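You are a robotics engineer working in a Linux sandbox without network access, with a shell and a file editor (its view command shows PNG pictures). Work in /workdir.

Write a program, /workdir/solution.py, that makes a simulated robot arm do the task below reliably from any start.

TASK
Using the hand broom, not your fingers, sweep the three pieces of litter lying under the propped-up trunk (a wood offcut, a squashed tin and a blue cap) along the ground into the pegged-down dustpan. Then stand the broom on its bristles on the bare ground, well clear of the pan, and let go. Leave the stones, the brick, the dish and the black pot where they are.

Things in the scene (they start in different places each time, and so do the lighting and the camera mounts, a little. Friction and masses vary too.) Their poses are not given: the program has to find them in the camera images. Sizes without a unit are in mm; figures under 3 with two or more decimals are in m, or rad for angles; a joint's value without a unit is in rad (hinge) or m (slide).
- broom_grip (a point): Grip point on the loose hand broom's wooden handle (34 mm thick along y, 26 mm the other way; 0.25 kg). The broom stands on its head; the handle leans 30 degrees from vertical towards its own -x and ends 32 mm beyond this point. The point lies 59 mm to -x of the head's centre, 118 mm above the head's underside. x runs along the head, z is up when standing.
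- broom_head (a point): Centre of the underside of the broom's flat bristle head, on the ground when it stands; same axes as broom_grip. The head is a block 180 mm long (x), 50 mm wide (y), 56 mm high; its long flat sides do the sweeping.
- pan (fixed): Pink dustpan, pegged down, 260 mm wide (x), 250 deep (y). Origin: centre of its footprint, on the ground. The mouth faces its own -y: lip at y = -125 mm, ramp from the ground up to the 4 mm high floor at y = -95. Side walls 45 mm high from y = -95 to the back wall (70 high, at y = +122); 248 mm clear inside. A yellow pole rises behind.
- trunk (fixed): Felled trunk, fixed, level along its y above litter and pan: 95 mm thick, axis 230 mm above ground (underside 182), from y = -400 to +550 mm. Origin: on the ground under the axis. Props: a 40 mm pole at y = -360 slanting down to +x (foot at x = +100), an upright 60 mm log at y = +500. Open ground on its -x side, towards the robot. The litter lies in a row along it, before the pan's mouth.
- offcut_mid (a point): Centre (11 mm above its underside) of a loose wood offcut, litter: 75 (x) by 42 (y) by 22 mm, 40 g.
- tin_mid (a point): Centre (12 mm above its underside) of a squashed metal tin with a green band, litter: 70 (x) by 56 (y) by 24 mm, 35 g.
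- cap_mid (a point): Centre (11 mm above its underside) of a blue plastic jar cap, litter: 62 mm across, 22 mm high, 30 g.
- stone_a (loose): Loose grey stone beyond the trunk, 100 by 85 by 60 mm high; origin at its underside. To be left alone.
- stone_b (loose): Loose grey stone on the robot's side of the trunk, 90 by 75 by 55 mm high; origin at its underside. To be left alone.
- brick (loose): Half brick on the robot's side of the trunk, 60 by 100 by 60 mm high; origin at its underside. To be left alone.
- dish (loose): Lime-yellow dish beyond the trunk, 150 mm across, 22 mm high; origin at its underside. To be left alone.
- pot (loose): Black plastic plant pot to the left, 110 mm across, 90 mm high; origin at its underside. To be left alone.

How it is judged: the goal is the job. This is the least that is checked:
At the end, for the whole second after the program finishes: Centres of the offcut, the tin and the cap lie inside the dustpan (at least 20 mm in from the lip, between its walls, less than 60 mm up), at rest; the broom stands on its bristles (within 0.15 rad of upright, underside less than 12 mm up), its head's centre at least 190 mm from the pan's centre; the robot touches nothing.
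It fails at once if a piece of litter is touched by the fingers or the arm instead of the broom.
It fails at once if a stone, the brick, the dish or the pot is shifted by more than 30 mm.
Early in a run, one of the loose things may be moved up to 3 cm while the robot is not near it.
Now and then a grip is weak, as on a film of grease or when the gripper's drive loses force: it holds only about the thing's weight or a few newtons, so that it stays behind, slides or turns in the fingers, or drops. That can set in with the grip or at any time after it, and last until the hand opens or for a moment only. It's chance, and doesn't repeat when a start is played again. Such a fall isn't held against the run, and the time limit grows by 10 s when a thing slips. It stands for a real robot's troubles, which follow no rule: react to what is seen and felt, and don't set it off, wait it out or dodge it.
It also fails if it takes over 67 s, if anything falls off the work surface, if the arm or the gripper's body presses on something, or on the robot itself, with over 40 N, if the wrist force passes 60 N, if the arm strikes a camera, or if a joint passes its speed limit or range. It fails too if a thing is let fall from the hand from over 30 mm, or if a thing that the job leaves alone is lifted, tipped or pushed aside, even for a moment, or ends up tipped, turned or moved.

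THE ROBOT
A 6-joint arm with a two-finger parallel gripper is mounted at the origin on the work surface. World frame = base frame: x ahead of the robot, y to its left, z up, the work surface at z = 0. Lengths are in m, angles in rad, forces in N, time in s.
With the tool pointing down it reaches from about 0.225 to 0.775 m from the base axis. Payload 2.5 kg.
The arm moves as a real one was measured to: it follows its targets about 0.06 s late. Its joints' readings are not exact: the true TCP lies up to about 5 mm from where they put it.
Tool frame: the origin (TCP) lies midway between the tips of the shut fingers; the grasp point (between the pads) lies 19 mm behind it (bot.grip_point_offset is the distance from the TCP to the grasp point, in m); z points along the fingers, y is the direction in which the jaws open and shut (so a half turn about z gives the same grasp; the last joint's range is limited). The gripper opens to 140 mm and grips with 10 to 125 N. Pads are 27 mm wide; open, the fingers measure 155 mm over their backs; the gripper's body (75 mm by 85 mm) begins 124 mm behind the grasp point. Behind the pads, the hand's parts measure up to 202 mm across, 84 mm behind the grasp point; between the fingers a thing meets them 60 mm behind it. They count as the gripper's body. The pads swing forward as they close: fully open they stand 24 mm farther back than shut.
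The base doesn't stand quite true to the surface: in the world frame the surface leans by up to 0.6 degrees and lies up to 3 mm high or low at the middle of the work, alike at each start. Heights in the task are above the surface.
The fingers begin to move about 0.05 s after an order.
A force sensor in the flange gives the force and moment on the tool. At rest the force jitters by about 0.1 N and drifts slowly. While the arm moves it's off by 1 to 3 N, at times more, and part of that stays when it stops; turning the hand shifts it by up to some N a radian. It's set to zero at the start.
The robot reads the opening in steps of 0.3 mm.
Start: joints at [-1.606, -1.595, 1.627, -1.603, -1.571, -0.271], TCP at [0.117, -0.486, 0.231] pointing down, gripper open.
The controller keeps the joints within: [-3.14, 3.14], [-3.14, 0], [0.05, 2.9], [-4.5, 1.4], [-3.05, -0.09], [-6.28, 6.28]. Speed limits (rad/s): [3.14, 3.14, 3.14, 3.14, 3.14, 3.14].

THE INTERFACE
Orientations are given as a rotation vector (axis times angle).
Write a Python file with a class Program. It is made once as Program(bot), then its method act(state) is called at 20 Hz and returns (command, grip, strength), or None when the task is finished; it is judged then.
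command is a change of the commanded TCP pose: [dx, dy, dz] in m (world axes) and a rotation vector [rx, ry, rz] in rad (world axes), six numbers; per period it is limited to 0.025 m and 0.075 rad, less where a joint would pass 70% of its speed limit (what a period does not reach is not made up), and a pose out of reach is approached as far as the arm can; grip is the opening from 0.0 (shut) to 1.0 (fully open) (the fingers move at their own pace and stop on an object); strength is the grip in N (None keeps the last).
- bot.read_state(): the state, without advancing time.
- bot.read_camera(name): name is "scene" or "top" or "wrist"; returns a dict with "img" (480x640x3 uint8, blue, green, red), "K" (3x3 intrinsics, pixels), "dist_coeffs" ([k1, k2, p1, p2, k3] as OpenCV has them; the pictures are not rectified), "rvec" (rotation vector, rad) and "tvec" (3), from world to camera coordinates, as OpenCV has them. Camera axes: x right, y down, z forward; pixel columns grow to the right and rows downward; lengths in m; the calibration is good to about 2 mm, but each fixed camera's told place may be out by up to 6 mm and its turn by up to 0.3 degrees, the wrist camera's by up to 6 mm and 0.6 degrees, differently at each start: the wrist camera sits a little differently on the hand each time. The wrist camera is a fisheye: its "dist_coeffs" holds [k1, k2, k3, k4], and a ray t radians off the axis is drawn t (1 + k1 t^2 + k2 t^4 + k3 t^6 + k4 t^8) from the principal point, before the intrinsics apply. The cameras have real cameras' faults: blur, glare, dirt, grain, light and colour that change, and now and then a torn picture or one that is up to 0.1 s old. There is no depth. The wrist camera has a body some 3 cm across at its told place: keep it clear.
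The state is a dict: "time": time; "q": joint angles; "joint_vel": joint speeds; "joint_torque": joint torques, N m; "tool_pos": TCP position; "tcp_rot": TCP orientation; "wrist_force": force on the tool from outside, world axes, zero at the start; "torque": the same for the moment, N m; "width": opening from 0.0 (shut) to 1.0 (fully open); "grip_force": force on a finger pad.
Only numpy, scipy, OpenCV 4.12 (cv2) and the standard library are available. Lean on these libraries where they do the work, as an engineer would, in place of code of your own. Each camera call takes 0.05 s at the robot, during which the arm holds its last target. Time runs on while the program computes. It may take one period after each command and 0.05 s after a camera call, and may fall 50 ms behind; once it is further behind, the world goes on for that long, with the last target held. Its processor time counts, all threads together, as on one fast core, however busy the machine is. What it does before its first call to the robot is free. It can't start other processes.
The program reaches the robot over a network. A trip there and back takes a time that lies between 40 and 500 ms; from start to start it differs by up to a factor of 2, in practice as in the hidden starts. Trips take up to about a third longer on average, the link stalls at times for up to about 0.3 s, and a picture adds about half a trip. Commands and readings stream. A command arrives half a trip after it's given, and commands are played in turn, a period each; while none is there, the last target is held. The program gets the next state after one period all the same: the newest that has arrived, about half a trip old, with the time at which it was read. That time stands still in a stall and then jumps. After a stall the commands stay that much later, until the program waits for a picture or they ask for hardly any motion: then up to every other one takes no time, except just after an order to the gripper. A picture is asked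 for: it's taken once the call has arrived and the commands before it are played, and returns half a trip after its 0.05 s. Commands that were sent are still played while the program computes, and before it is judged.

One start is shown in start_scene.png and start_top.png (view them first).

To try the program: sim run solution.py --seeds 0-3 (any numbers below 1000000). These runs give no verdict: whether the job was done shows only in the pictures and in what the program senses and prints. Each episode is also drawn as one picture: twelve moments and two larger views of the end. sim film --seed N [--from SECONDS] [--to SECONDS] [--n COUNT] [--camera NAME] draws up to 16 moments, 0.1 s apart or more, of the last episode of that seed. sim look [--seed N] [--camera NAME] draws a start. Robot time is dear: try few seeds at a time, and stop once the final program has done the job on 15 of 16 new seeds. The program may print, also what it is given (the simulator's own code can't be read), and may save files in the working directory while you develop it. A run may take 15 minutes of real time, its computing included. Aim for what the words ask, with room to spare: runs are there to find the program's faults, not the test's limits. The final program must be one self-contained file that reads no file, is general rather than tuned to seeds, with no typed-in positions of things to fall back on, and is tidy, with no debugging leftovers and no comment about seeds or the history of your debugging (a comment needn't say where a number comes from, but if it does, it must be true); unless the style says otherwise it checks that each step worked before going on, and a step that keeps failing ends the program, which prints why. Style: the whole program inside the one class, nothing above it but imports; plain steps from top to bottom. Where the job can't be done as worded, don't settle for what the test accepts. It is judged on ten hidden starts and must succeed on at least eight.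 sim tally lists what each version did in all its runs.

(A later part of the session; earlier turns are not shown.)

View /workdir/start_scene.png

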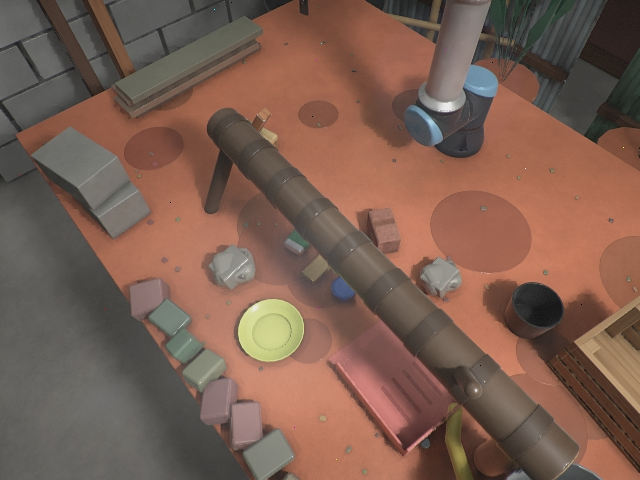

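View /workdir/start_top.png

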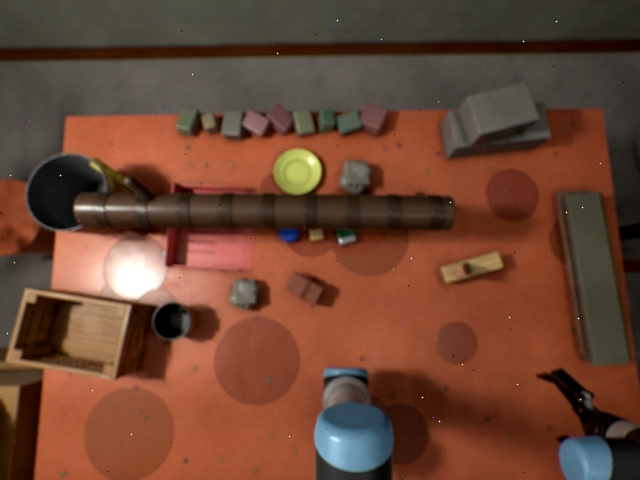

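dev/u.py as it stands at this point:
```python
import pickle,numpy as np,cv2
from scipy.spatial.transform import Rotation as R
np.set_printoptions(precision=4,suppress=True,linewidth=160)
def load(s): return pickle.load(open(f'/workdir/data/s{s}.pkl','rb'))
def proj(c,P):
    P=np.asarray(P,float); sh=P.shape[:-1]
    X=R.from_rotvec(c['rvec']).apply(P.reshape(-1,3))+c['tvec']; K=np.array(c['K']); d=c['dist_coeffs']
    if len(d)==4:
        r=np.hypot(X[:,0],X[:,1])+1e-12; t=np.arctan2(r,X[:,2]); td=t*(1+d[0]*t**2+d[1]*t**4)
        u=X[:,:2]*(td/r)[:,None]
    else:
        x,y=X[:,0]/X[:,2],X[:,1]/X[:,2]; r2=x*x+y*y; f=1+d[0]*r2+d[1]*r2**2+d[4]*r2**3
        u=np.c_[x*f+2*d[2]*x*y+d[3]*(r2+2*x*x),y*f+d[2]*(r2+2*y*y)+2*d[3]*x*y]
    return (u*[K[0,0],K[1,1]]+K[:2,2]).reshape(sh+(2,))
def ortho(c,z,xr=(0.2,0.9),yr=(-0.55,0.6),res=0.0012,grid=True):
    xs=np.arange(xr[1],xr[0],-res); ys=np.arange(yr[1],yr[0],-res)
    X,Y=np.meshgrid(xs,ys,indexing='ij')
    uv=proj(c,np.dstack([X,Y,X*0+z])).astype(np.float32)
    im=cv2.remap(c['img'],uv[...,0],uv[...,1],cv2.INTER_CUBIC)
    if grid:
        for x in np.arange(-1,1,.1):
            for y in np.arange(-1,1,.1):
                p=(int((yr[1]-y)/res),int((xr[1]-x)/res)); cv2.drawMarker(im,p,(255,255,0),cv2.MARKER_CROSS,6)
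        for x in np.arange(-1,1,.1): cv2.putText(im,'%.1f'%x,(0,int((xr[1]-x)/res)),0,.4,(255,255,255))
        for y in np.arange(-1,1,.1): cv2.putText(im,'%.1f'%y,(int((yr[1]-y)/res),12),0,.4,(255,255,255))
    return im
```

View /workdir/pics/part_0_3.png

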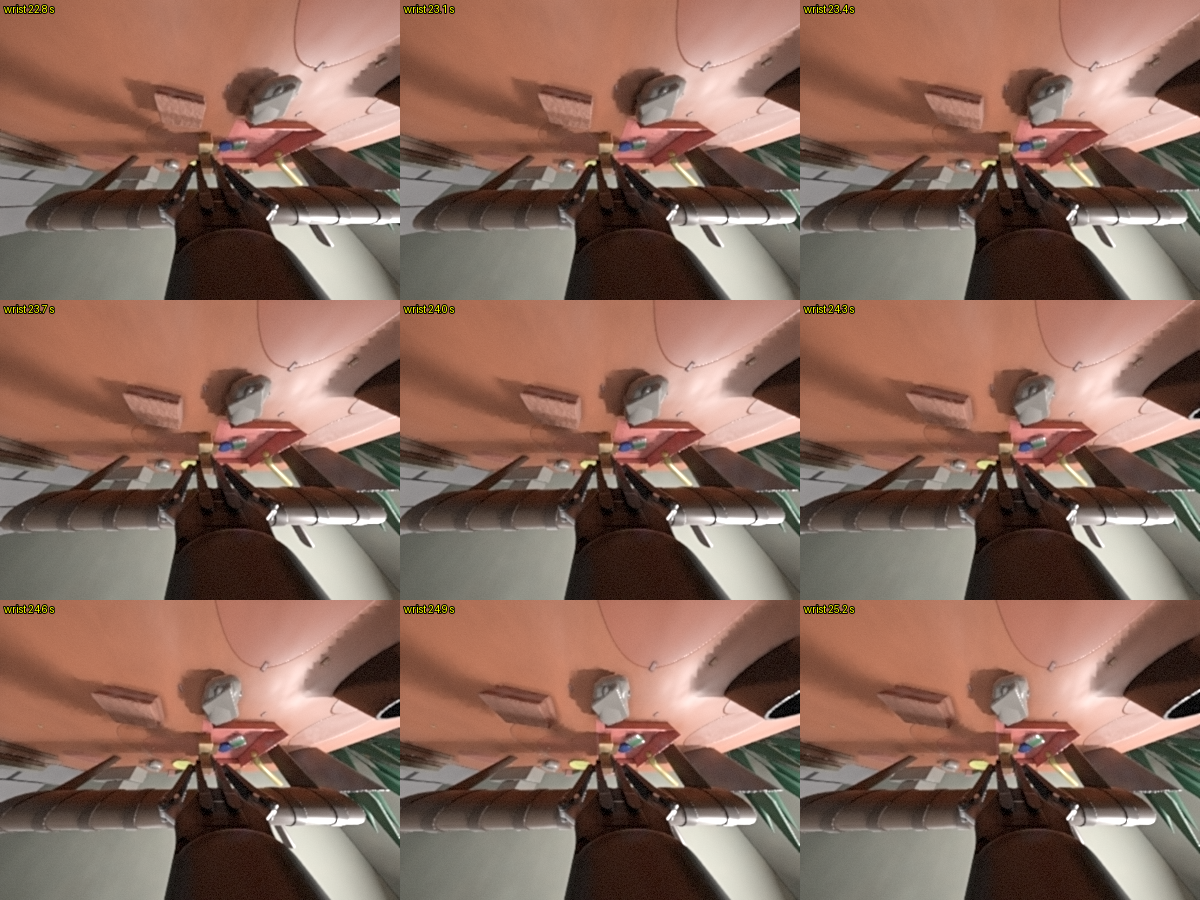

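```bash
cd /workdir; cat > solution.py <<'E'
import itertools
from collections import deque

import cv2
import numpy as np
from scipy.ndimage import gaussian_filter1d
from scipy.optimize import least_squares
from scipy.spatial.transform import Rotation


class Program:
    """Sweeps the litter from under the trunk into the dustpan, then stands the broom.

    A thing's pose is (x, y, yaw) on the ground; the hand's is (x, y, z, yaw, tilt).
    The lane is the strip of ground before the pan's mouth, in the pan's axes.
    The broom is always carried a few mm up, so that if it slips it lands on its bristles.
    """

    PERIOD = 0.05
    LITTER = ("offcut", "tin", "cap")
    BYSTANDERS = ("dish", "stone_a", "stone_b", "brick")

    HEAD = np.array([0.090, 0.025])  # half length and half width of the broom's head
    HOLD = np.array([-0.055, 0.0, 0.111])  # where the pads take the handle, in the broom's axes
    HANDLE_WIDTH = 0.034
    LIP, PAN_WALL, PAN_FLOOR = -0.125, 0.124, 0.004
    TRUNK_HEIGHT, TRUNK_RADIUS = 0.230, 0.0475

    TILT = np.radians(40)  # from vertical: keeps the hand's body out from under the trunk
    FULL_OPENING, OPENING, STRENGTH = 0.140, 0.070, 70.0
    STAND_OFF = 0.11  # along the fingers; puts their tips above the handle's end
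    CARRY_HEIGHT, SWEEP_HEIGHT = 0.008, 0.005
    STRIDE = 0.075  # swept between two looks
    STROKE_END = -0.105  # of the head's centre, in the lane
    MARGIN = 0.025  # wanted between the head and anything beside the lane
    VEER = 0.3  # sideways travel allowed per length swept
    MAX_FORCE = 15.0
    MIN_CONTRAST, MIN_SUPPORT = 0.12, 0.25
    TRIES = 3

    def __init__(self, bot):
        cv2.setNumThreads(1)
        self.bot = bot
        self.things = self.describe_things()
        self.at = {}  # poses found so far, by name
        self.mount = np.zeros(3)  # correction to the wrist camera's told place
        self.state = None
        self.felt = deque(maxlen=5)  # latest moments about the jaws' axis
        self.hand = None  # as commanded
        self.opening = self.FULL_OPENING
        self.bare_moment = 0.0  # of the empty hand
        self.weight = None  # moment that the broom adds; None while it isn't held
        self.level = 0.0  # how far the hand is lifted when the bristles meet the ground
        self.height = self.CARRY_HEIGHT
        self.steps = self.job()

    def act(self, state):
        if self.state is None or state["time"] > self.state["time"]:
            self.felt.append(Rotation.from_rotvec(state["tcp_rot"]).inv().apply(state["torque"])[1])
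        self.state = state
        try:
            return next(self.steps), self.opening / self.FULL_OPENING, self.STRENGTH
        except StopIteration:
            print("Done: the litter is in the pan and the broom stands clear of it.")
        except RuntimeError as reason:
            print(f"Stopped: {reason}.")
        return None

    # ---------------------------------------------------------------- the job

    def job(self):
        self.read_start_pose()
        self.calibrate_wrist_camera()
        self.survey()
        yield from self.take_broom()
        yield from self.bring_broom_beside_lane()
        for _ in range(self.TRIES):
            yield from self.sweep()
            if not self.litter_left():
                break
        yield from self.stand_broom()
        if self.litter_left():
            raise RuntimeError("still outside the pan: " + ", ".join(self.litter_left()))

    def read_start_pose(self):
        tool_x = Rotation.from_rotvec(self.state["tcp_rot"]).apply([1, 0, 0])
        self.hand = np.r_[self.state["tool_pos"], np.arctan2(-tool_x[1], -tool_x[0]), 0.0]

    def calibrate_wrist_camera(self):
        """Shift the camera's told place until the open fingers appear where they are."""
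        tool = self.orientation(self.hand)
        for _ in range(self.TRIES):
            view, = self.look("wrist")
            shift, support = self.fit(
                [view], "fingers", np.zeros(3), (6, 3), (0.004, 0.004, 0.002),
                lambda shift, points: tool.apply(points) + self.hand[:3] + shift @ view["R"])
            if support > self.MIN_SUPPORT and np.linalg.norm(shift) < 0.015:
                self.mount = shift
                return
        print("The fingers can't be made out; using the wrist camera as told.")

    def survey(self):
        for _ in range(self.TRIES):
            self.at = {}
            missing = self.find_everything(self.look("top", "scene"))
            if not missing:
                return
        raise RuntimeError(f"can't find the {missing}")

    def take_broom(self):
        """Look at the broom from close by, grasp it and lift it until its weight is felt."""
        for _ in range(self.TRIES + 1):
            self.opening = self.OPENING
            yield from self.reach(self.hand_at(self.choose_grasp(), back=self.STAND_OFF), 0.3)
            yield from self.check_broom_stands()
            grasp = self.choose_grasp()
            yield from self.reach(self.hand_at(grasp, back=self.STAND_OFF), 0.15)
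            yield from self.reach(self.hand_at(grasp), 0.12)
            yield from self.settle()
            self.bare_moment = np.median(self.felt)
            yield from self.set_jaws(0.0)
            if self.handle_gripped():
                self.at["broom"], self.level = grasp, 0.0
                yield from self.reach(self.hand_at(grasp, self.CARRY_HEIGHT), 0.05)
                yield from self.settle()
                if self.handle_gripped() and self.load() > 0.3:
                    self.weight = self.load()
                    return
                yield from self.reach(self.hand_at(grasp, 0.002), 0.05)
            print("The grip didn't hold; trying again.")
            yield from self.let_go()
        raise RuntimeError("the broom won't stay in the hand")

    def bring_broom_beside_lane(self):
        """Turn the broom square to the lane on the open side, behind the row of litter."""
        self.update(self.look("scene", "wrist"), self.LITTER)
        y = self.stroke_start() - 0.015
        spots = [self.from_lane(x, y) for x in (-0.12, -0.15, -0.18)]
        spot = max(spots, key=lambda spot: min(self.clearance_on_way(spot), self.MARGIN))
        if self.clearance_on_way(spot) < 0.005:
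            raise RuntimeError("no free way to the lane")
        yield from self.carry(spot, 0.10)
        self.update(self.look("top", "scene", "wrist"), self.LITTER + self.BYSTANDERS)

    def sweep(self):
        """One stroke into the pan, steered by the litter, and back by the same trail."""
        x, y = self.in_lane("broom")
        start = self.stroke_start()
        if start < y:
            y = start
            yield from self.carry(self.from_lane(x, y), 0.10)
        x = self.keep_in_lane(self.litter_middle(), y)
        trail = [self.from_lane(x, y)]
        yield from self.carry(trail[0], 0.10)
        yield from self.touch_down()
        self.height = self.SWEEP_HEIGHT
        yield from self.carry(trail[0], 0.05)

        strides = int(np.ceil((self.STROKE_END - y) / self.STRIDE))
        for y in np.linspace(y, self.STROKE_END, strides + 1)[1:]:
            veer = self.VEER * self.STRIDE
            x = self.keep_in_lane(np.clip(self.litter_middle(), x - veer, x + veer), y)
            speed = 0.06 if y > self.LIP else 0.09
            if not (yield from self.carry(self.from_lane(x, y), speed, may_jam=True)):
                print("The stroke met resistance and was cut short.")
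                break
            trail.append(self.from_lane(x, y))
            self.update(self.look("scene", "wrist"), self.LITTER + ("dish", "stone_a"))

        for pose in reversed(trail):
            yield from self.carry(pose, 0.12)
        self.update(self.look("top", "scene", "wrist"), self.LITTER)

    def stand_broom(self):
        """Stand the broom where the stroke began, on ground that was just swept."""
        yield from self.touch_down()
        yield from self.let_go()
        yield from self.check_broom_stands()

    # ---------------------------------------------------------------- handling the broom

    def load(self):
        """Moment that the broom puts on the hand; it falls as the ground takes the weight."""
        return np.median(self.felt) - self.bare_moment

    def handle_gripped(self):
        width = self.state["width"] * self.FULL_OPENING
        return abs(width - self.HANDLE_WIDTH) < 0.005 and self.state["grip_force"] > self.STRENGTH / 2

    def broom_hangs(self, share):
        return self.handle_gripped() and self.load() > share * self.weight

    def carry(self, pose, speed, may_jam=False):
        """Carry the broom to a pose, taking it anew if it slips. False if it jams on the way."""
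        near_pan = self.to_local(self.at["pan"], pose)[1] > self.LIP - self.HEAD[1] - self.STRIDE
        for _ in range(2 * self.TRIES):
            target = self.hand_at(pose, self.level + self.height + near_pan * self.PAN_FLOOR)
            outcome = yield from self.move(target, speed, 0.7, watch_grip=True)
            self.at["broom"] = self.broom_in_hand()
            if outcome == "arrived":
                return True
            if outcome == "blocked":
                if may_jam:
                    return False
                raise RuntimeError("the broom ran into something")
            yield from self.settle()
            if not self.broom_hangs(0.8):
                print("The broom slipped or grounded; taking it anew.")
                yield from self.touch_down()
                yield from self.let_go()
                yield from self.take_broom()
        raise RuntimeError("the broom keeps slipping")

    def touch_down(self):
        """Lower the broom until the ground takes its weight, and note the level."""
        yield from self.settle()
        top = self.hand[2]
        sag = self.state["tool_pos"][2] - top
        while self.felt[-1] - self.bare_moment > 0.3 * self.weight:
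            height = self.state["tool_pos"][2] - sag
            if top - height > 0.025:
                raise RuntimeError("the broom doesn't meet the ground")
            # Never far ahead of the last reading, so that a late reading can't cause a hard press.
            z = min(self.hand[2], max(self.hand[2] - 0.0004, height - 0.0018))
            yield self.step_to(np.r_[self.hand[:2], z, self.hand[3:]])
        z = self.state["tool_pos"][2] - sag
        yield self.step_to(np.r_[self.hand[:2], z, self.hand[3:]])
        self.level = z - self.hand_at(self.at["broom"])[2]

    def let_go(self):
        self.weight = None
        yield from self.set_jaws(self.OPENING)
        yield from self.reach(self.hand_at(self.broom_in_hand(), back=self.STAND_OFF), 0.15)

    def check_broom_stands(self):
        """Find the standing broom below the hand, near where it is thought to be."""
        yield from self.settle()
        for camera in ("wrist", "wrist", "top", "scene"):
            if self.find(self.look(camera), "broom", self.at["broom"], (0.06, 0.06), range(-24, 25, 8)):
                return
        raise RuntimeError("the broom isn't seen standing")

    # ---------------------------------------------------------------- planning

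    def hand_at(self, broom, lift=0.0, back=0.0):
        """The hand's pose for holding the broom, lifted or drawn back along the fingers."""
        along = np.array([np.sin(self.TILT), 0.0, -np.cos(self.TILT)])
        tip = self.HOLD + along * (self.bot.grip_point_offset - back) + [0, 0, lift]
        return np.r_[self.to_world(broom, tip), broom[2], self.TILT]

    def broom_in_hand(self):
        tip = self.to_world((0, 0, self.hand[3]), self.hand_at(np.zeros(3))[:3])
        return np.r_[self.hand[:2] - tip[:2], self.hand[3]]

    def choose_grasp(self):
        """The broom's pose, turned about its handle as far as the hand needs to miss the trunk.

        The flat pads swing the broom into that pose as they close.
        """
        broom, trunk = self.at["broom"], self.at["trunk"]
        knuckles = list(itertools.product((-0.02, 0.02), (-0.078, 0.078), np.linspace(-0.28, -0.09, 12)))
        for turn in np.radians(range(0, 26, 5)):
            yaw = broom[2] + turn * np.sign(trunk[2] - broom[2])
            centre = self.to_world(broom, self.HOLD) - self.to_world((0, 0, yaw), self.HOLD)
            grasp = np.r_[centre[:2], yaw]
            hand = self.hand_at(grasp)
            x, _, z = self.to_local(trunk, self.orientation(hand).apply(knuckles) + hand[:3]).T
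            gap = np.hypot(x, z - self.TRUNK_HEIGHT).min() - self.TRUNK_RADIUS
            if gap > 0.015:
                break
        if gap < 0:
            raise RuntimeError("the broom stands too close to the trunk for the hand")
        return grasp

    def in_lane(self, name):
        return self.to_local(self.at["pan"], self.at[name])[:2]

    def from_lane(self, x, y):
        return self.to_world(self.at["pan"], (x, y, self.at["pan"][2]))

    def litter_left(self):
        inside = lambda x, y: abs(x) < self.PAN_WALL and y > self.LIP + 0.035
        return [name for name in self.LITTER if not inside(*self.in_lane(name))]

    def litter_middle(self):
        """Where across the lane the head is centred on the litter that is still ahead of it."""
        places = [self.in_lane(name) for name in self.litter_left()]
        ahead = [x for x, y in places if y > self.in_lane("broom")[1]] or [x for x, _ in places] or [0.0]
        return (min(ahead) + max(ahead)) / 2

    def stroke_start(self):
        return min(self.in_lane(name)[1] for name in self.litter_left() or self.LITTER) - 0.085

    def footprints(self, names):
        """Points round the edges of things, seen from above."""
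        edges = []
        for name in names:
            corners = self.to_world(self.at[name], np.vstack(self.things[name][1]))
            corners = corners[cv2.convexHull(corners[:, :2].astype(np.float32), returnPoints=False)[:, 0]]
            edges.extend(np.linspace(corners, np.roll(corners, 1, axis=0), 6))
        return np.vstack(edges)

    def clearance_on_way(self, pose):
        """Least gap between the head and anything on the ground, on a straight way to a pose."""
        points = self.footprints(self.LITTER + self.BYSTANDERS + ("prop", "pan"))
        gaps = [(np.abs(self.to_local(on_way, points)[:, :2]) - self.HEAD).max(axis=1).min()
                for on_way in np.linspace(self.at["broom"], pose, 20)[1:]]
        return min(gaps)

    def keep_in_lane(self, x, y):
        """The nearest x to the wanted one at which the head clears both sides of the lane at y."""
        pan = self.at["pan"]
        walls = list(itertools.product((-self.PAN_WALL, self.PAN_WALL), (-0.095, -0.05), (0,)))
        # Farther in than this the hand would come near the trunk.
        hand_limit = [(self.HEAD[0] + self.MARGIN + 0.02, along, 0) for along in np.arange(-0.4, 0.4, 0.05)]
        points = np.vstack([self.to_local(pan, self.footprints(self.BYSTANDERS + ("prop",))), walls,
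                            self.to_local(pan, self.to_world(self.at["trunk"], hand_limit))])
        width = np.abs(points[:, 0]) - self.HEAD[0]
        width += self.VEER * np.maximum(np.abs(points[:, 1] - y) - self.HEAD[1] - self.STRIDE / 2, 0)
        low, high = -width[points[:, 0] < 0].min(), width[points[:, 0] > 0].min()
        margin = min((high - low) / 2, self.MARGIN)
        if margin < 0.003:
            raise RuntimeError("the lane is too narrow for the broom")
        return np.clip(x, low + margin, high - margin)

    # ---------------------------------------------------------------- motion

    def step_to(self, hand):
        turn = self.orientation(hand) * self.orientation(self.hand).inv()
        command = np.r_[hand[:3] - self.hand[:3], turn.as_rotvec()]
        self.hand = hand
        return command

    def move(self, target, speed, turn_rate, watch_grip=False):
        """Move straight, with speed ramps. Returns "arrived", "blocked" or "slipped"."""
        start, change = self.hand, target - self.hand
        duration = max(np.linalg.norm(change[:3]) / speed, np.linalg.norm(change[3:]) / turn_rate)
        if duration < 0.002:
            return "arrived"
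        count = int(np.ceil(duration / self.PERIOD))
        pace = np.convolve(np.ones(count), np.ones(min(count + 1, 6)))
        force = self.state["wrist_force"]
        for share in np.cumsum(pace) / pace.sum():
            yield self.step_to(start + share * change)
            if watch_grip and not self.broom_hangs(0.65):
                return "slipped"
            push = self.state["wrist_force"] - force
            if np.linalg.norm(push) > self.MAX_FORCE and np.linalg.norm(self.state["wrist_force"]) > self.MAX_FORCE:
                relief = self.state["tool_pos"] + 0.005 * push / np.linalg.norm(push)
                for hand in np.linspace(self.hand, np.r_[relief, self.hand[3:]], 7)[1:]:
                    yield self.step_to(hand)
                return "blocked"
        return "arrived"

    def reach(self, target, speed):
        if (yield from self.move(target, speed, 1.1)) != "arrived":
            raise RuntimeError("the hand ran into something")

    def settle(self):
        """Hold still until the readings show the arm at rest at its target."""
        calm = 0
        for _ in range(60):
            yield np.zeros(6)
            there = np.linalg.norm(self.state["tool_pos"] - self.hand[:3]) < 0.003
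            calm = calm + 1 if there and np.abs(self.state["joint_vel"]).max() < 0.02 else 0
            if calm >= 3:
                return
        raise RuntimeError("the arm doesn't reach its target")

    def set_jaws(self, opening):
        """Order an opening and wait until the fingers are there or press on something."""
        self.opening = opening
        for _ in range(40):
            yield np.zeros(6)
            there = abs(self.state["width"] * self.FULL_OPENING - opening) < 0.003
            if there or (opening == 0 and self.handle_gripped()):
                return

    # ---------------------------------------------------------------- finding things

    def describe_things(self):
        """Each thing's colour and its convex parts, as corner points in its own axes."""
        box, disc = self.box, self.disc
        lean = Rotation.from_euler("y", -30, degrees=True)
        handle = lean.apply(box(0.026, 0.034, 0.104) - [0, 0, 0.072]) + [-0.059, 0, 0.118]
        trunk = disc(2 * self.TRUNK_RADIUS, 0.95)[:, [0, 2, 1]] + [0, -0.4, self.TRUNK_HEIGHT]
        pad = box(0.027, 0.0075, 0.045) - [0, 0, 0.069]
        return {
            "fingers": ("dark", [pad + [0, 0.07375, 0], pad - [0, 0.07375, 0]]),
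            "trunk": ("bark", [trunk]),
            "prop": ("bark", [box(0.07, 0.04, 0.07) + [0.085, -0.36, 0]]),  # its foot, in the trunk's axes
            "pan": ("pink", [box(0.26, 0.25, 0.001), box(0.26, 0.22, 0.045) + [0, 0.015, 0],
                             box(0.26, 0.006, 0.07) + [0, 0.122, 0]]),
            "broom": ("wood", [box(*2 * self.HEAD, 0.056), handle]),
            "offcut": ("wood", [box(0.075, 0.042, 0.022)]),
            "tin": ("green", [disc(0.052, 0.024)]),  # its band
            "cap": ("blue", [disc(0.062, 0.022)]),
            "dish": ("lime", [np.vstack([disc(0.09, 0), disc(0.15, 0) + [0, 0, 0.022]])]),
            "stone_a": ("grey", [np.vstack([disc(0.114, 0) + [0, 0, 0.025], disc(0.07, 0.06)])]),
            "stone_b": ("grey", [np.vstack([disc(0.100, 0) + [0, 0, 0.025], disc(0.06, 0.055)])]),
            "brick": ("dull", [box(0.06, 0.10, 0.06)]),
        }

    def find_everything(self, views):
        """Find the trunk within the arm's reach and the rest around it. Returns what is missing."""
        if not self.find(views, "trunk", (0.5, 0.0, 0.0), (0.25, 0.3), range(-24, 25, 4)):
            return "trunk"
        trunk = self.at["prop"] = self.at["trunk"]
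        beside = lambda x, y: self.to_world(trunk, (x, y, trunk[2]))
        searches = [("pan", beside(0, 0.25), (0.1, 0.2), (0,)),
                    ("broom", beside(-0.2, -0.3), (0.17, 0.3), range(-125, 55, 10)),
                    ("dish", beside(0.18, 0), (0.1, 0.35), (0,)),
                    ("stone_a", beside(0.18, 0), (0.1, 0.33), (0,)),
                    ("stone_b", beside(-0.2, 0), (0.1, 0.35), (0,)),
                    ("brick", beside(-0.2, 0), (0.08, 0.3), range(-90, 90, 15))]
        for name, centre, span, turns in searches:
            if not self.find(views, name, centre, span, turns):
                return name
        self.update(views, self.LITTER)
        return next((name for name in self.LITTER if name not in self.at), None)

    def update(self, views, names):
        """Find loose things again; one that can't be seen now keeps its last pose."""
        for name in names:
            if name in self.LITTER:
                turns = range(0, 180, 30) if name == "offcut" else (0,)
                self.find(views, name, self.from_lane(0, -0.22), (0.16, 0.32), turns)
            else:
                fixed = [view for view in views if view["name"] != "wrist"]
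                self.find(fixed, name, self.at[name], (0.04, 0.04))

    def find(self, views, name, centre, span, turns=(0,)):
        """Search round a pose, refine the match, and keep it if the pictures bear it out."""
        pose, contrast = self.search(views, name, centre, span, np.radians(turns))
        seen = contrast > self.MIN_CONTRAST
        if name in ("trunk", "pan", "broom", "dish", "brick"):
            reaches = (20, 8, 3) if name == "trunk" else (6, 3, 3)
            pose, support = self.fit(views, name, pose, reaches, (0.03, 0.03, 0.2), self.to_world)
            seen = seen and support > self.MIN_SUPPORT
        if seen:
            self.at[name] = pose
        return seen

    def search(self, views, name, centre, span, turns):
        """Slide a thing's silhouette over maps of its colour. Returns a pose and its contrast."""
        colour, parts = self.things[name]
        corners = np.vstack(parts) if name == "pan" else parts[0]
        cell, rim = (0.008, 4) if name in ("trunk", "pan") else (0.004, 4)
        z = corners[:, 2].mean()
        casts = []  # the corners as each camera sees them against the plane at z, in cells
        for view in views:
            eye = self.to_local(centre, view["eye"])
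            rays = np.array([self.to_world((0, 0, turn), corners) for turn in turns]) - eye
            casts.append((eye + rays * (z - eye[2]) / rays[..., 2:])[..., :2] / cell)
        half = np.abs(casts).max(axis=(0, 1, 2)).astype(int) + rim + 1
        room = np.round(np.array(span) / cell).astype(int)
        x, y = np.meshgrid(*(np.arange(-n, n + 1) * cell for n in half + room))
        plane = self.to_world(centre, np.dstack([x, y, np.full_like(x, z)]))

        sums = np.zeros((2, 2, len(turns), *(2 * room[::-1] + 1)), np.float32)
        for view, cast in zip(views, casts):
            pixels = self.project(view, plane)
            visible = self.visible(view, name, plane, pixels).astype(np.float32)
            maps = (visible * self.sample(view[colour], pixels), visible)
            for t, outline in enumerate(cast):
                inside = np.zeros(2 * half[::-1] + 1, np.float32)
                cv2.fillConvexPoly(inside, cv2.convexHull(np.round(outline + half).astype(np.int32)), 1)
                around = cv2.dilate(inside, None, iterations=rim) - inside
                for (k, kernel), (m, values) in itertools.product(enumerate((inside, around)), enumerate(maps)):
                    sums[k, m, t] += cv2.matchTemplate(values, kernel / kernel.sum(), cv2.TM_CCORR)
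        (colour_in, seen_in), (colour_around, seen_around) = sums
        contrast = colour_in / (seen_in + 0.2) - colour_around / (seen_around + 0.01)
        t, row, column = np.unravel_index(contrast.argmax(), contrast.shape)
        offset = (np.array([column, row]) - room) * cell
        return self.to_world(centre, np.r_[offset, centre[2] + turns[t]]), contrast.max()

    def fit(self, views, name, guess, reaches, spread, place):
        """Pull a thing's outline onto colour edges within `reaches` pixels, pass by pass.

        Returns the pose and the share of the visible outline that lies on a clear edge.
        """
        colour, parts = self.things[name]
        pose = guess
        for reach in reaches:
            steps = np.arange(-reach - 3, reach + 3.1, 0.5)
            matches = []
            for view in views:
                points, normals = self.outline(view, parts, lambda points: place(pose, points))
                pixels = self.project(view, place(pose, points))
                keep = self.visible(view, name, place(pose, points), pixels)
                if not keep.any():
                    continue
                points, normals, pixels = points[keep], normals[keep], pixels[keep]
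                profiles = self.sample(view[colour], pixels[:, None] + steps[:, None] * normals[:, None])
                drop = -20 * gaussian_filter1d(profiles, 2.5, axis=1, order=1, mode="nearest")
                best = (drop * np.exp(-0.5 * (steps / reach) ** 2)).argmax(axis=1)
                strength = np.clip(drop[np.arange(len(best)), best], 0, 1)
                matches.append((view, points, normals, pixels + steps[best, None] * normals, strength))
            if not matches:
                return pose, 0.0
            weights = np.concatenate([match[-1] for match in matches])

            def misses(trial):
                return np.concatenate([((self.project(view, place(trial, points)) - edges) * normals).sum(axis=1)
                                       for view, points, normals, edges, _ in matches])

            pose = least_squares(lambda trial: np.r_[weights * misses(trial), (trial - guess) / spread], pose,
                                 loss="cauchy", f_scale=reach / 3, x_scale=spread, max_nfev=8).x
        return pose, np.mean(weights * (np.abs(misses(pose)) < 2.5))

    def outline(self, view, parts, place):
        """Points on the silhouette of convex parts, with its outward normals in the picture."""
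        corners = [self.project(view, place(part)).astype(np.float32) for part in parts]
        hulls = [cv2.convexHull(pixels, returnPoints=False)[:, 0] for pixels in corners]
        points, edges = [], []
        for part, pixels, hull in zip(parts, corners, hulls):
            for i, j in zip(hull, np.roll(hull, -1)):
                count = int(np.linalg.norm(pixels[j] - pixels[i]) / 3) + 1
                points.extend(part[i] + np.outer(np.arange(count) + 0.5, part[j] - part[i]) / count)
                edges.extend([part[j] - part[i]] * count)
        points = np.array(points)
        pixels = self.project(view, place(points))
        along = self.project(view, place(points + 1e-3 * np.array(edges))) - pixels
        normals = along[:, ::-1] * [1, -1] / (np.linalg.norm(along, axis=1, keepdims=True) + 1e-12)
        outer = [all(cv2.pointPolygonTest(shape[hull], tuple(pixel), False) < 0 for shape, hull in zip(corners, hulls))
                 for pixel in pixels + 1.5 * normals]
        return points[outer], normals[outer]

    def visible(self, view, name, points, pixels):
        """Which points are in the picture and hidden neither by the trunk nor by another thing alike."""
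        visible = (np.abs(pixels - [320, 240]) < [316, 236]).all(axis=-1)
        if name != "trunk" and "trunk" in self.at:
            eye, ends = (self.to_local(self.at["trunk"], p) - [0, 0, self.TRUNK_HEIGHT] for p in (view["eye"], points))
            rays = ends - eye
            share = np.clip(-(rays[..., ::2] @ eye[::2]) / (rays[..., ::2] ** 2).sum(axis=-1), 0, 1)
            x, y, z = np.moveaxis(eye + share[..., None] * rays, -1, 0)
            visible &= (np.hypot(x, z) > self.TRUNK_RADIUS + 0.009) | (y < -0.44)
        blocker = {"offcut": "broom", "tin": "broom", "cap": "broom", "brick": "stone_b"}.get(name)
        if blocker:
            corners = self.to_world(self.at[blocker], self.things[blocker][1][0])
            mask = np.zeros((480, 640), np.uint8)
            cv2.fillConvexPoly(mask, cv2.convexHull(self.project(view, corners).round().astype(np.int32)), 1)
            visible &= self.sample(cv2.dilate(mask, None, iterations=3), pixels) == 0
        return visible

    # ---------------------------------------------------------------- pictures

    def look(self, *cameras):
        return [self.make_view(name, self.bot.read_camera(name)) for name in cameras]

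    def make_view(self, name, picture):
        """A picture's geometry and its colour maps (0 to 1), judged against the ground's own colour."""
        rotation = Rotation.from_rotvec(picture["rvec"]).as_matrix()
        shift = picture["tvec"] + (self.mount if name == "wrist" else 0)
        image = cv2.GaussianBlur(cv2.medianBlur(picture["img"], 3).astype(np.float32), (0, 0), 0.8)
        hue, saturation, value = cv2.split(cv2.cvtColor(image / 255, cv2.COLOR_BGR2HSV))
        hue = (hue + 90) % 360 - 90
        ground = (np.abs(hue - 17) < 17) & (saturation > 0.25) & (value > 0.15)
        if ground.sum() > 1000:
            hue = hue - np.median(hue[ground][::7])
            saturation = saturation / np.median(saturation[ground][::7])
        ramp = lambda values, zero, one: np.clip((values - zero) / (one - zero), 0, 1)
        return {
            "name": name, "R": rotation, "t": shift, "eye": -rotation.T @ shift,
            "K": np.array(picture["K"]), "distortion": picture["dist_coeffs"],
            "wood": ramp(hue, 2, 14) * ramp(hue, 60, 45) * ramp(saturation, 0.2, 0.4),
            "pink": ramp(hue, -3, -17) * ramp(hue, -85, -65) * ramp(saturation, 0.1, 0.25),
            "blue": ramp(np.abs(hue - 207), 30, 18) * ramp(saturation, 0.3, 0.7),
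            "green": ramp(np.abs(hue - 125), 50, 35) * ramp(saturation, 0.2, 0.5),
            "lime": ramp(np.abs(hue - 50), 28, 18) * ramp(saturation, 0.15, 0.4),
            "grey": ramp(saturation, 0.7, 0.35),
            "bark": (ramp(saturation, 1.0, 0.5) + ramp(hue, 0, 12)) / 2 * ramp(value, 1.0, 0.85),
            "dull": ramp(saturation, 1.2, 0.5) * ramp(np.abs(hue + 2), 12, 7),
            "dark": 1 - value / (cv2.dilate(value, np.ones((15, 15), np.uint8)) + 0.01),
        }

    @staticmethod
    def project(view, points):
        local = (points @ view["R"].T + view["t"]).reshape(-1, 3)
        k = view["distortion"]
        if view["name"] == "wrist":  # by angle, as rays may lie beyond 90 degrees
            radius = np.hypot(local[:, 0], local[:, 1]) + 1e-9
            angle = np.arctan2(radius, local[:, 2])
            flat = local[:, :2] * (angle * np.polyval([*k[::-1], 1], angle ** 2) / radius)[:, None]
        else:
            flat = local[:, :2] / local[:, 2:]
            r2 = (flat ** 2).sum(axis=1, keepdims=True)
            tangential = np.array([k[3], k[2]])
            flat = flat * (np.polyval([k[4], k[1], k[0], 1], r2) + 2 * flat @ tangential[:, None]) + r2 * tangential
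        return (flat * np.diag(view["K"])[:2] + view["K"][:2, 2]).reshape(*points.shape[:-1], 2)

    @staticmethod
    def sample(image, pixels):
        return cv2.remap(image, pixels.astype(np.float32), None, cv2.INTER_LINEAR)

    # ---------------------------------------------------------------- geometry

    @staticmethod
    def orientation(hand):
        """The tool leans outward by the tilt, with its camera on the low side."""
        return Rotation.from_euler("ZY", [hand[3], np.pi - hand[4]])

    @staticmethod
    def to_world(pose, points):
        """From a pose's axes; the third coordinate passes through unchanged."""
        c, s = np.cos(pose[2]), np.sin(pose[2])
        return np.asarray(points) @ np.array([[c, s, 0], [-s, c, 0], [0, 0, 1]]) + [pose[0], pose[1], 0]

    def to_local(self, pose, points):
        return self.to_world((0, 0, -pose[2]), np.asarray(points) - [pose[0], pose[1], 0])

    @staticmethod
    def box(x, y, z):
        return np.array(list(itertools.product((-x / 2, x / 2), (-y / 2, y / 2), (0, z))))

    @staticmethod
    def disc(diameter, height):
        angles = np.arange(24) * np.pi / 12
        return np.array([[diameter / 2 * np.cos(a), diameter / 2 * np.sin(a), z] for a in angles for z in (0, height)])
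E
cat > dev/t2.py <<'E'
from u import *; import sys,time; sys.path.insert(0,'/workdir'); from solution import Program
class Bot:
    grip_point_offset=.0188
    def __init__(s,d): s.d=d; s.n={}
    def read_camera(s,n): s.n[n]=s.n.get(n,-1)+1; return s.d[n][s.n[n]%len(s.d[n])]
class D(Program):
    out=''
    def search(s,v,n,*a):
        r=super().search(v,n,*a); s.out+=' %s %.2f'%(n,r[1]); return r
    def fit(s,v,n,*a):
        r=super().fit(v,n,*a); s.out+='/%.2f'%r[1]; return r
if __name__=='__main__':
  for s in range(8):
    d=load(s); p=D(Bot(d)); p.state=d['state']; t=time.process_time()
    p.read_start_pose(); p.calibrate_wrist_camera(); p.survey(); T=p.at['trunk']
    print(s,'t %.2f'%(time.process_time()-t),T,p.mount*1000,p.out)
    print('   ',' '.join('%s(%.0f %.0f %.0f)'%(k,*(1000*p.to_local(T,a)[:2]),np.degrees(a[2]-T[2])) for k,a in p.at.items() if k not in('trunk','prop')))
    print('    skew',np.degrees(p.choose_grasp()[2]-p.at['broom'][2]).round(),'lane',[(round(1000*p.keep_in_lane(-1,y)),round(1000*p.keep_in_lane(1,y))) for y in np.arange(-.5,-.09,.08)],round(1000*p.litter_middle()))
E
cd dev; python3 t2.py
```

```text
Traceback (most recent call last):
  File "/workdir/dev/t2.py", line 15, in <module>
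    p.read_start_pose(); p.calibrate_wrist_camera(); p.survey(); T=p.at['trunk']
                                                     ~~~~~~~~^^
  File "/workdir/solution.py", line 105, in survey
    missing = self.find_everything(self.look("top", "scene"))
  File "/workdir/solution.py", line 417, in find_everything
    if not self.find(views, name, centre, span, turns):
           ~~~~~~~~~^^^^^^^^^^^^^^^^^^^^^^^^^^^^^^^^^^
  File "/workdir/solution.py", line 438, in find
    pose, support = self.fit(views, name, pose, reaches, (0.03, 0.03, 0.2), self.to_world)
                    ~~~~~~~~^^^^^^^^^^^^^^^^^^^^^^^^^^^^^^^^^^^^^^^^^^^^^^^^^^^^^^^^^^^^^^
  File "/workdir/dev/t2.py", line 11, in fit
    r=super().fit(v,n,*a); s.out+='/%.2f'%r[1]; return r
  File "/workdir/solution.py", line 490, in fit
    keep = self.visible(view, name, place(pose, points), pixels)
  File "/workdir/solution.py", line 543, in visible
    visible &= self.sample(cv2.dilate(mask, None, iterations=3), pixels) == 0
               ~~~~~~~~~~~^^^^^^^^^^^^^^^^^^^^^^^^^^^^^^^^^^^^^^^^^^^^^^
  File "/workdir/solution.py", line 594, in sample
    return cv2.remap(image, pixels.astype(np.float32), None, cv2.INTER_LINEAR)
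           ~~~~~~~~~^^^^^^^^^^^^^^^^^^^^^^^^^^^^^^^^^^^^^^^^^^^^^^^^^^^^^^^^^^
cv2.error: OpenCV(4.12.0) /io/opencv/modules/imgproc/src/imgwarp.cpp:1821: error: (-215:Assertion failed) ((map1.type() == CV_32FC2 || map1.type() == CV_16SC2) && map2.empty()) || (map1.type() == CV_32FC1 && map2.type() == CV_32FC1) in function 'remap'
```

```bash
cd /workdir; python3 - <<'E'
s=open('solution.py').read()
s=s.replace("        return cv2.remap(image, pixels.astype(np.float32), None, cv2.INTER_LINEAR)","        u, v = np.moveaxis(pixels, -1, 0).astype(np.float32, order=\"C\")\n        return cv2.remap(image, u, v, cv2.INTER_LINEAR).reshape(u.shape)")
open('solution.py','w').write(s)
E
cd dev; python3 t2.py
```

```text
0 t 0.54 [ 0.609   0.0062 -0.1215] [ 3.3985  5.4765 -2.7746] /0.55 trunk 0.42/0.68 pan 0.43/0.63 broom 0.51/0.91 dish 0.78/0.85 stone_a 0.66 stone_b 0.63 brick 0.14/0.53 offcut 0.42 tin 0.20 cap 0.31
    pan(1 286 1) broom(-120 -343 -57) dish(185 25 -0) stone_a(160 -148 0) stone_b(-208 196 0) brick(-192 6 3) offcut(7 34 151) tin(-4 -62 1) cap(-7 -142 1)
    skew 0.0 lane [(-82, -53), (-58, -29), (-49, -10), (-40, -9), (-16, -6), (-9, 9)] -4
1 t 0.49 [0.6089 0.1138 0.0876] [-1.8325  4.012  -1.6532] /0.62 trunk 0.44/0.73 pan 0.50/0.91 broom 0.62/0.84 dish 0.54/0.92 stone_a 0.68 stone_b 0.68 brick 0.15/0.47 offcut 0.49 tin 0.48 cap 0.70
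    pan(-12 263 -1) broom(-176 -368 -63) dish(180 5 -0) stone_a(156 -180 0) stone_b(-208 172 0) brick(-199 43 8) offcut(-13 -141 -1) tin(-23 43 -1) cap(-20 -41 -1)
    skew 0.0 lane [(-84, -34), (-60, -10), (-36, 9), (-33, 5), (-16, 7), (-9, 9)] -2
2 t 0.50 [ 0.5992  0.0151 -0.105 ] [ 2.5028  5.711  -0.675 ] /0.59 trunk 0.40/0.64 pan 0.44/0.55 broom 0.53/0.92 dish 0.77/0.88 stone_a 0.68 stone_b 0.64 brick 0.17/0.64 offcut 0.50 tin 0.37 cap 0.38
    pan(-17 277 -0) broom(-95 -311 -70) dish(179 27 1) stone_a(168 -176 0) stone_b(-212 168 0) brick(-193 16 2) offcut(-14 -51 -0) tin(-6 33 -0) cap(-11 -147 -0)
    skew 0.0 lane [(-66, -29), (-42, -5), (-29, 12), (-29, 7), (-16, 8), (-9, 9)] 8
3 t 0.47 [0.5916 0.0011 0.0038] [ 1.6589  2.0073 -3.734 ] /0.71 trunk 0.38/0.65 pan 0.53/0.76 broom 0.61/0.94 dish 0.81/0.97 stone_a 0.73 stone_b 0.69 brick 0.18/0.66 offcut 0.58 tin 0.29 cap 0.52
    pan(-15 259 -1) broom(-103 -389 -53) dish(185 19 -1) stone_a(160 -180 0) stone_b(-208 176 0) brick(-192 -26 -12) offcut(-1 -149 -1) tin(-19 31 -1) cap(-16 -53 -1)
    skew 0.0 lane [(-66, -30), (-42, -6), (-26, 17), (-19, 14), (-16, 14), (-9, 9)] 10
4 t 0.52 [ 0.6197  0.0471 -0.1131] [ 2.0262  0.0329 -0.0208] /0.69 trunk 0.46/0.62 pan 0.36/0.74 broom 0.66/1.00 dish 0.81/0.99 stone_a 0.72 stone_b 0.66 brick 0.27/0.79 offcut 0.62 tin 0.38 cap 0.48
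    pan(-16 244 -1) broom(-98 -474 -63) dish(183 3 0) stone_a(160 -152 0) stone_b(-208 188 0) brick(-206 37 11) offcut(-11 -52 -1) tin(-1 -152 -1) cap(3 32 -1)
    skew 0.0 lane [(-85, -30), (-61, -6), (-37, 13), (-30, 15), (-16, 15), (-9, 9)] 18
5 t 0.50 [ 0.6206  0.092  -0.062 ] [ 3.0607 -2.2878 -1.5471] /0.65 trunk 0.33/0.66 pan 0.56/0.93 broom 0.58/0.84 dish 0.66/0.98 stone_a 0.70 stone_b 0.66 brick 0.27/0.73 offcut 0.65 tin 0.34 cap 0.62
    pan(-17 255 -2) broom(-142 -394 -59) dish(178 1 0) stone_a(168 -196 0) stone_b(-216 196 0) brick(-203 -27 18) offcut(-30 -141 -2) tin(-14 -46 -2) cap(-15 34 -2)
    skew 0.0 lane [(-46, -13), (-22, 11), (-13, 22), (-14, 16), (-16, 16), (-9, 9)] 10
6 t 0.54 [ 0.6099  0.0177 -0.0422] [ 3.6574  2.669  -4.8597] /0.55 trunk 0.38/0.63 pan 0.41/0.84 broom 0.54/0.86 dish 0.82/1.00 stone_a 0.68 stone_b 0.65 brick 0.16/0.62 offcut 0.60 tin 0.38 cap 0.63
    pan(-11 264 -1) broom(-143 -430 -56) dish(181 26 -9) stone_a(160 -204 0) stone_b(-212 188 0) brick(-194 -4 29) offcut(-31 -48 29) tin(-26 28 -1) cap(-5 -148 -1)
    skew 0.0 lane [(-55, -33), (-31, -9), (-13, 15), (-13, 5), (-16, 5), (-9, 9)] -2
7 t 0.52 [ 0.6076  0.1102 -0.082 ] [ 0.6415  2.3866 -3.9881] /0.73 trunk 0.39/0.60 pan 0.42/0.65 broom 0.59/0.95 dish 0.82/1.00 stone_a 0.58 stone_b 0.65 brick 0.23/0.67 offcut 0.55 tin 0.36 cap 0.49
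    pan(-22 280 3) broom(-123 -454 -84) dish(173 22 0) stone_a(160 -180 0) stone_b(-212 180 0) brick(-205 15 -4) offcut(1 -147 3) tin(-3 33 3) cap(-11 -56 3)
    skew 5.0 lane [(-94, -52), (-70, -28), (-53, -5), (-40, -6), (-16, -2), (-9, 9)] 2
```

```bash
cd /workdir; python3 - <<'E'
s=open('solution.py').read()
s=s.replace('seen = contrast > self.MIN_CONTRAST','seen = contrast > self.MIN_CONTRAST / (3 if name == "brick" else 1)  # a brick is nearly the ground\'s colour')
open('solution.py','w').write(s)
E
cat > dev/wrap.txt <<'E'

import pickle, time, os
Base=Program
class Program(Base):
    def __init__(s,bot):
        s.log=[]; s.pics=[]; s.ev=[]; s.tag=''; s.out=''; s.mins=[]
        super().__init__(bot)
    def say(s,*a):
        m='%.1f '%s.state['time']+' '.join(str(x) for x in a); s.ev.append(m)
    def act(s,st):
        r=super().act(st); s.log.append((s.tag,st,s.hand,s.weight,s.bare_moment))
        if r is None:
            f='/workdir/data/r_%d_%d.pkl'%(time.time()%1e6,os.getpid()); print(f, 'final',{n:(s.in_lane(n)*1000).round().tolist() for n in s.LITTER+('broom',) if n in s.at})
            pickle.dump((s.log,s.pics,s.at,s.ev,s.mount),open(f,'wb'))
        return r
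    def make_view(s,n,c):
        s.pics.append((s.tag,n,c,s.hand,s.state,dict(s.at))); return super().make_view(n,c)
    def search(s,v,n,*a):
        r=super().search(v,n,*a); s.out+='%.2f'%r[1]; return r
    def fit(s,v,n,*a):
        r=super().fit(v,n,*a); s.out+='/%.2f'%r[1]; return r
    def find(s,v,n,*a):
        s.out=''; old=s.at.get(n); r=super().find(v,n,*a)
        if n=='broom' and old is not None: s.say('broom',v[0]['name'],r,s.out,(1000*s.to_local(old,s.at[n])[:2]).round(1),np.degrees(s.at[n][2]-old[2]).round(1))
        elif 'pan' in s.at and n in s.at: s.acc=getattr(s,'acc','')+' %s%s %s %s'%(n,'' if r else ' LOST',(1000*s.in_lane(n)).round().astype(int),s.out)
        return r
    def update(s,v,n):
        super().update(v,n); s.say('B',(1000*s.in_lane('broom')).round().astype(int),s.acc); s.acc=''
    def touch_down(s):
        t=s.tag; s.tag='touch'; yield from super().touch_down(); s.say('level %.1f'%(1000*s.level)); s.tag=t
    def move(s,*a,**k):
        r=yield from super().move(*a,**k)
        if r!='arrived': s.say('move',r,'load %.2f of %s'%(s.load(),s.weight),s.state['width']*140,s.state['grip_force'],s.state['wrist_force'].round(1))
        return r
def _w(n):
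    def f(s,*a):
        t=s.tag; s.tag=n; s.say('>',n); yield from getattr(Base,n)(s,*a); s.tag=t
        if n=='take_broom': s.say('weight %.2f'%s.weight,'mount',(s.mount*1000).round(1))
    return f
for _n in('take_broom','bring_broom_beside_lane','sweep','stand_broom','let_go'): setattr(Program,_n,_w(_n))
E
cat > dev/run.sh <<'E'
#!/bin/bash
# usage: run.sh seeds [extra patch file]
cd /workdir; cat solution.py dev/wrap.txt $2 > dev/dbg.py; sim run dev/dbg.py --seeds $1 | tee dev/out.txt
python3 - <<'P'
import re,os
for m in re.finditer(r'seed (\d+): .*?(/workdir/data/r_\S+pkl)',open('/workdir/dev/out.txt').read(),re.S): os.rename(m[2],'/workdir/data/run%s.pkl'%m[1])
P
E
cat > dev/ev.py <<'E'
import pickle,sys
for s in sys.argv[1:]:
    print('== seed',s); print('\n'.join(pickle.load(open(f'/workdir/data/run{s}.pkl','rb'))[3]))
E
chmod +x dev/run.sh; dev/run.sh 0-1; python3 dev/ev.py 0 1
```

```text
seed 0: ran (5.98 s, 0.29 s of it while the program computed)
  peaks (forces smoothed over 0.04 s; joint_speed as a share of its limit): {'wrist_N': 3.41, 'joint_speed': 0.7}
  printed:
    Stopped: the hand ran into something.
    /workdir/data/r_221844_6437.pkl final {'offcut': [-4.0, -252.0], 'tin': [-8.0, -348.0], 'cap': [-16.0, -428.0], 'broom': [-135.0, -630.0]}
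seed 1: ran (8.57 s, 0.33 s of it while the program computed)
  peaks (forces smoothed over 0.04 s; joint_speed as a share of its limit): {'wrist_N': 1.5, 'joint_speed': 0.7}
  printed:
    Stopped: the arm doesn't reach its target.
    /workdir/data/r_221846_6440.pkl final {'offcut': [4.0, -404.0], 'tin': [-8.0, -220.0], 'cap': [-4.0, -304.0], 'broom': [-155.0, -634.0]}
seed 0 drawn, picture: /workdir/pics/film_11_0.png
seed 1 drawn, picture: /workdir/pics/film_11_1.png
2 run
== seed 0
0.0 B [-135 -630]  pan [0 0] 0.43/0.65 broom [-135 -630] 0.52/0.90 dish [ 178 -269] 0.78/0.91 stone_a [ 149 -441] 0.66 stone_b [-210  -88] 0.62 brick [-200 -278] 0.14/0.52 offcut [  -4 -252] 0.42 tin [  -8 -348] 0.19 cap [ -16 -428] 0.31
0.0 > take_broom
4.5 move blocked load 0.96 of None 69.87 0.0 [  1.  -10.1   2.5]
== seed 1
0.0 B [-155 -634]  pan [0 0] 0.49/0.91 broom [-155 -634] 0.62/0.82 dish [ 196 -256] 0.54/0.92 stone_a [ 174 -441] 0.68 stone_b [-195  -94] 0.68 brick [-185 -222] 0.16/0.48 offcut [   4 -404] 0.49 tin [  -8 -220] 0.48 cap [  -4 -304] 0.70
0.0 > take_broom
```

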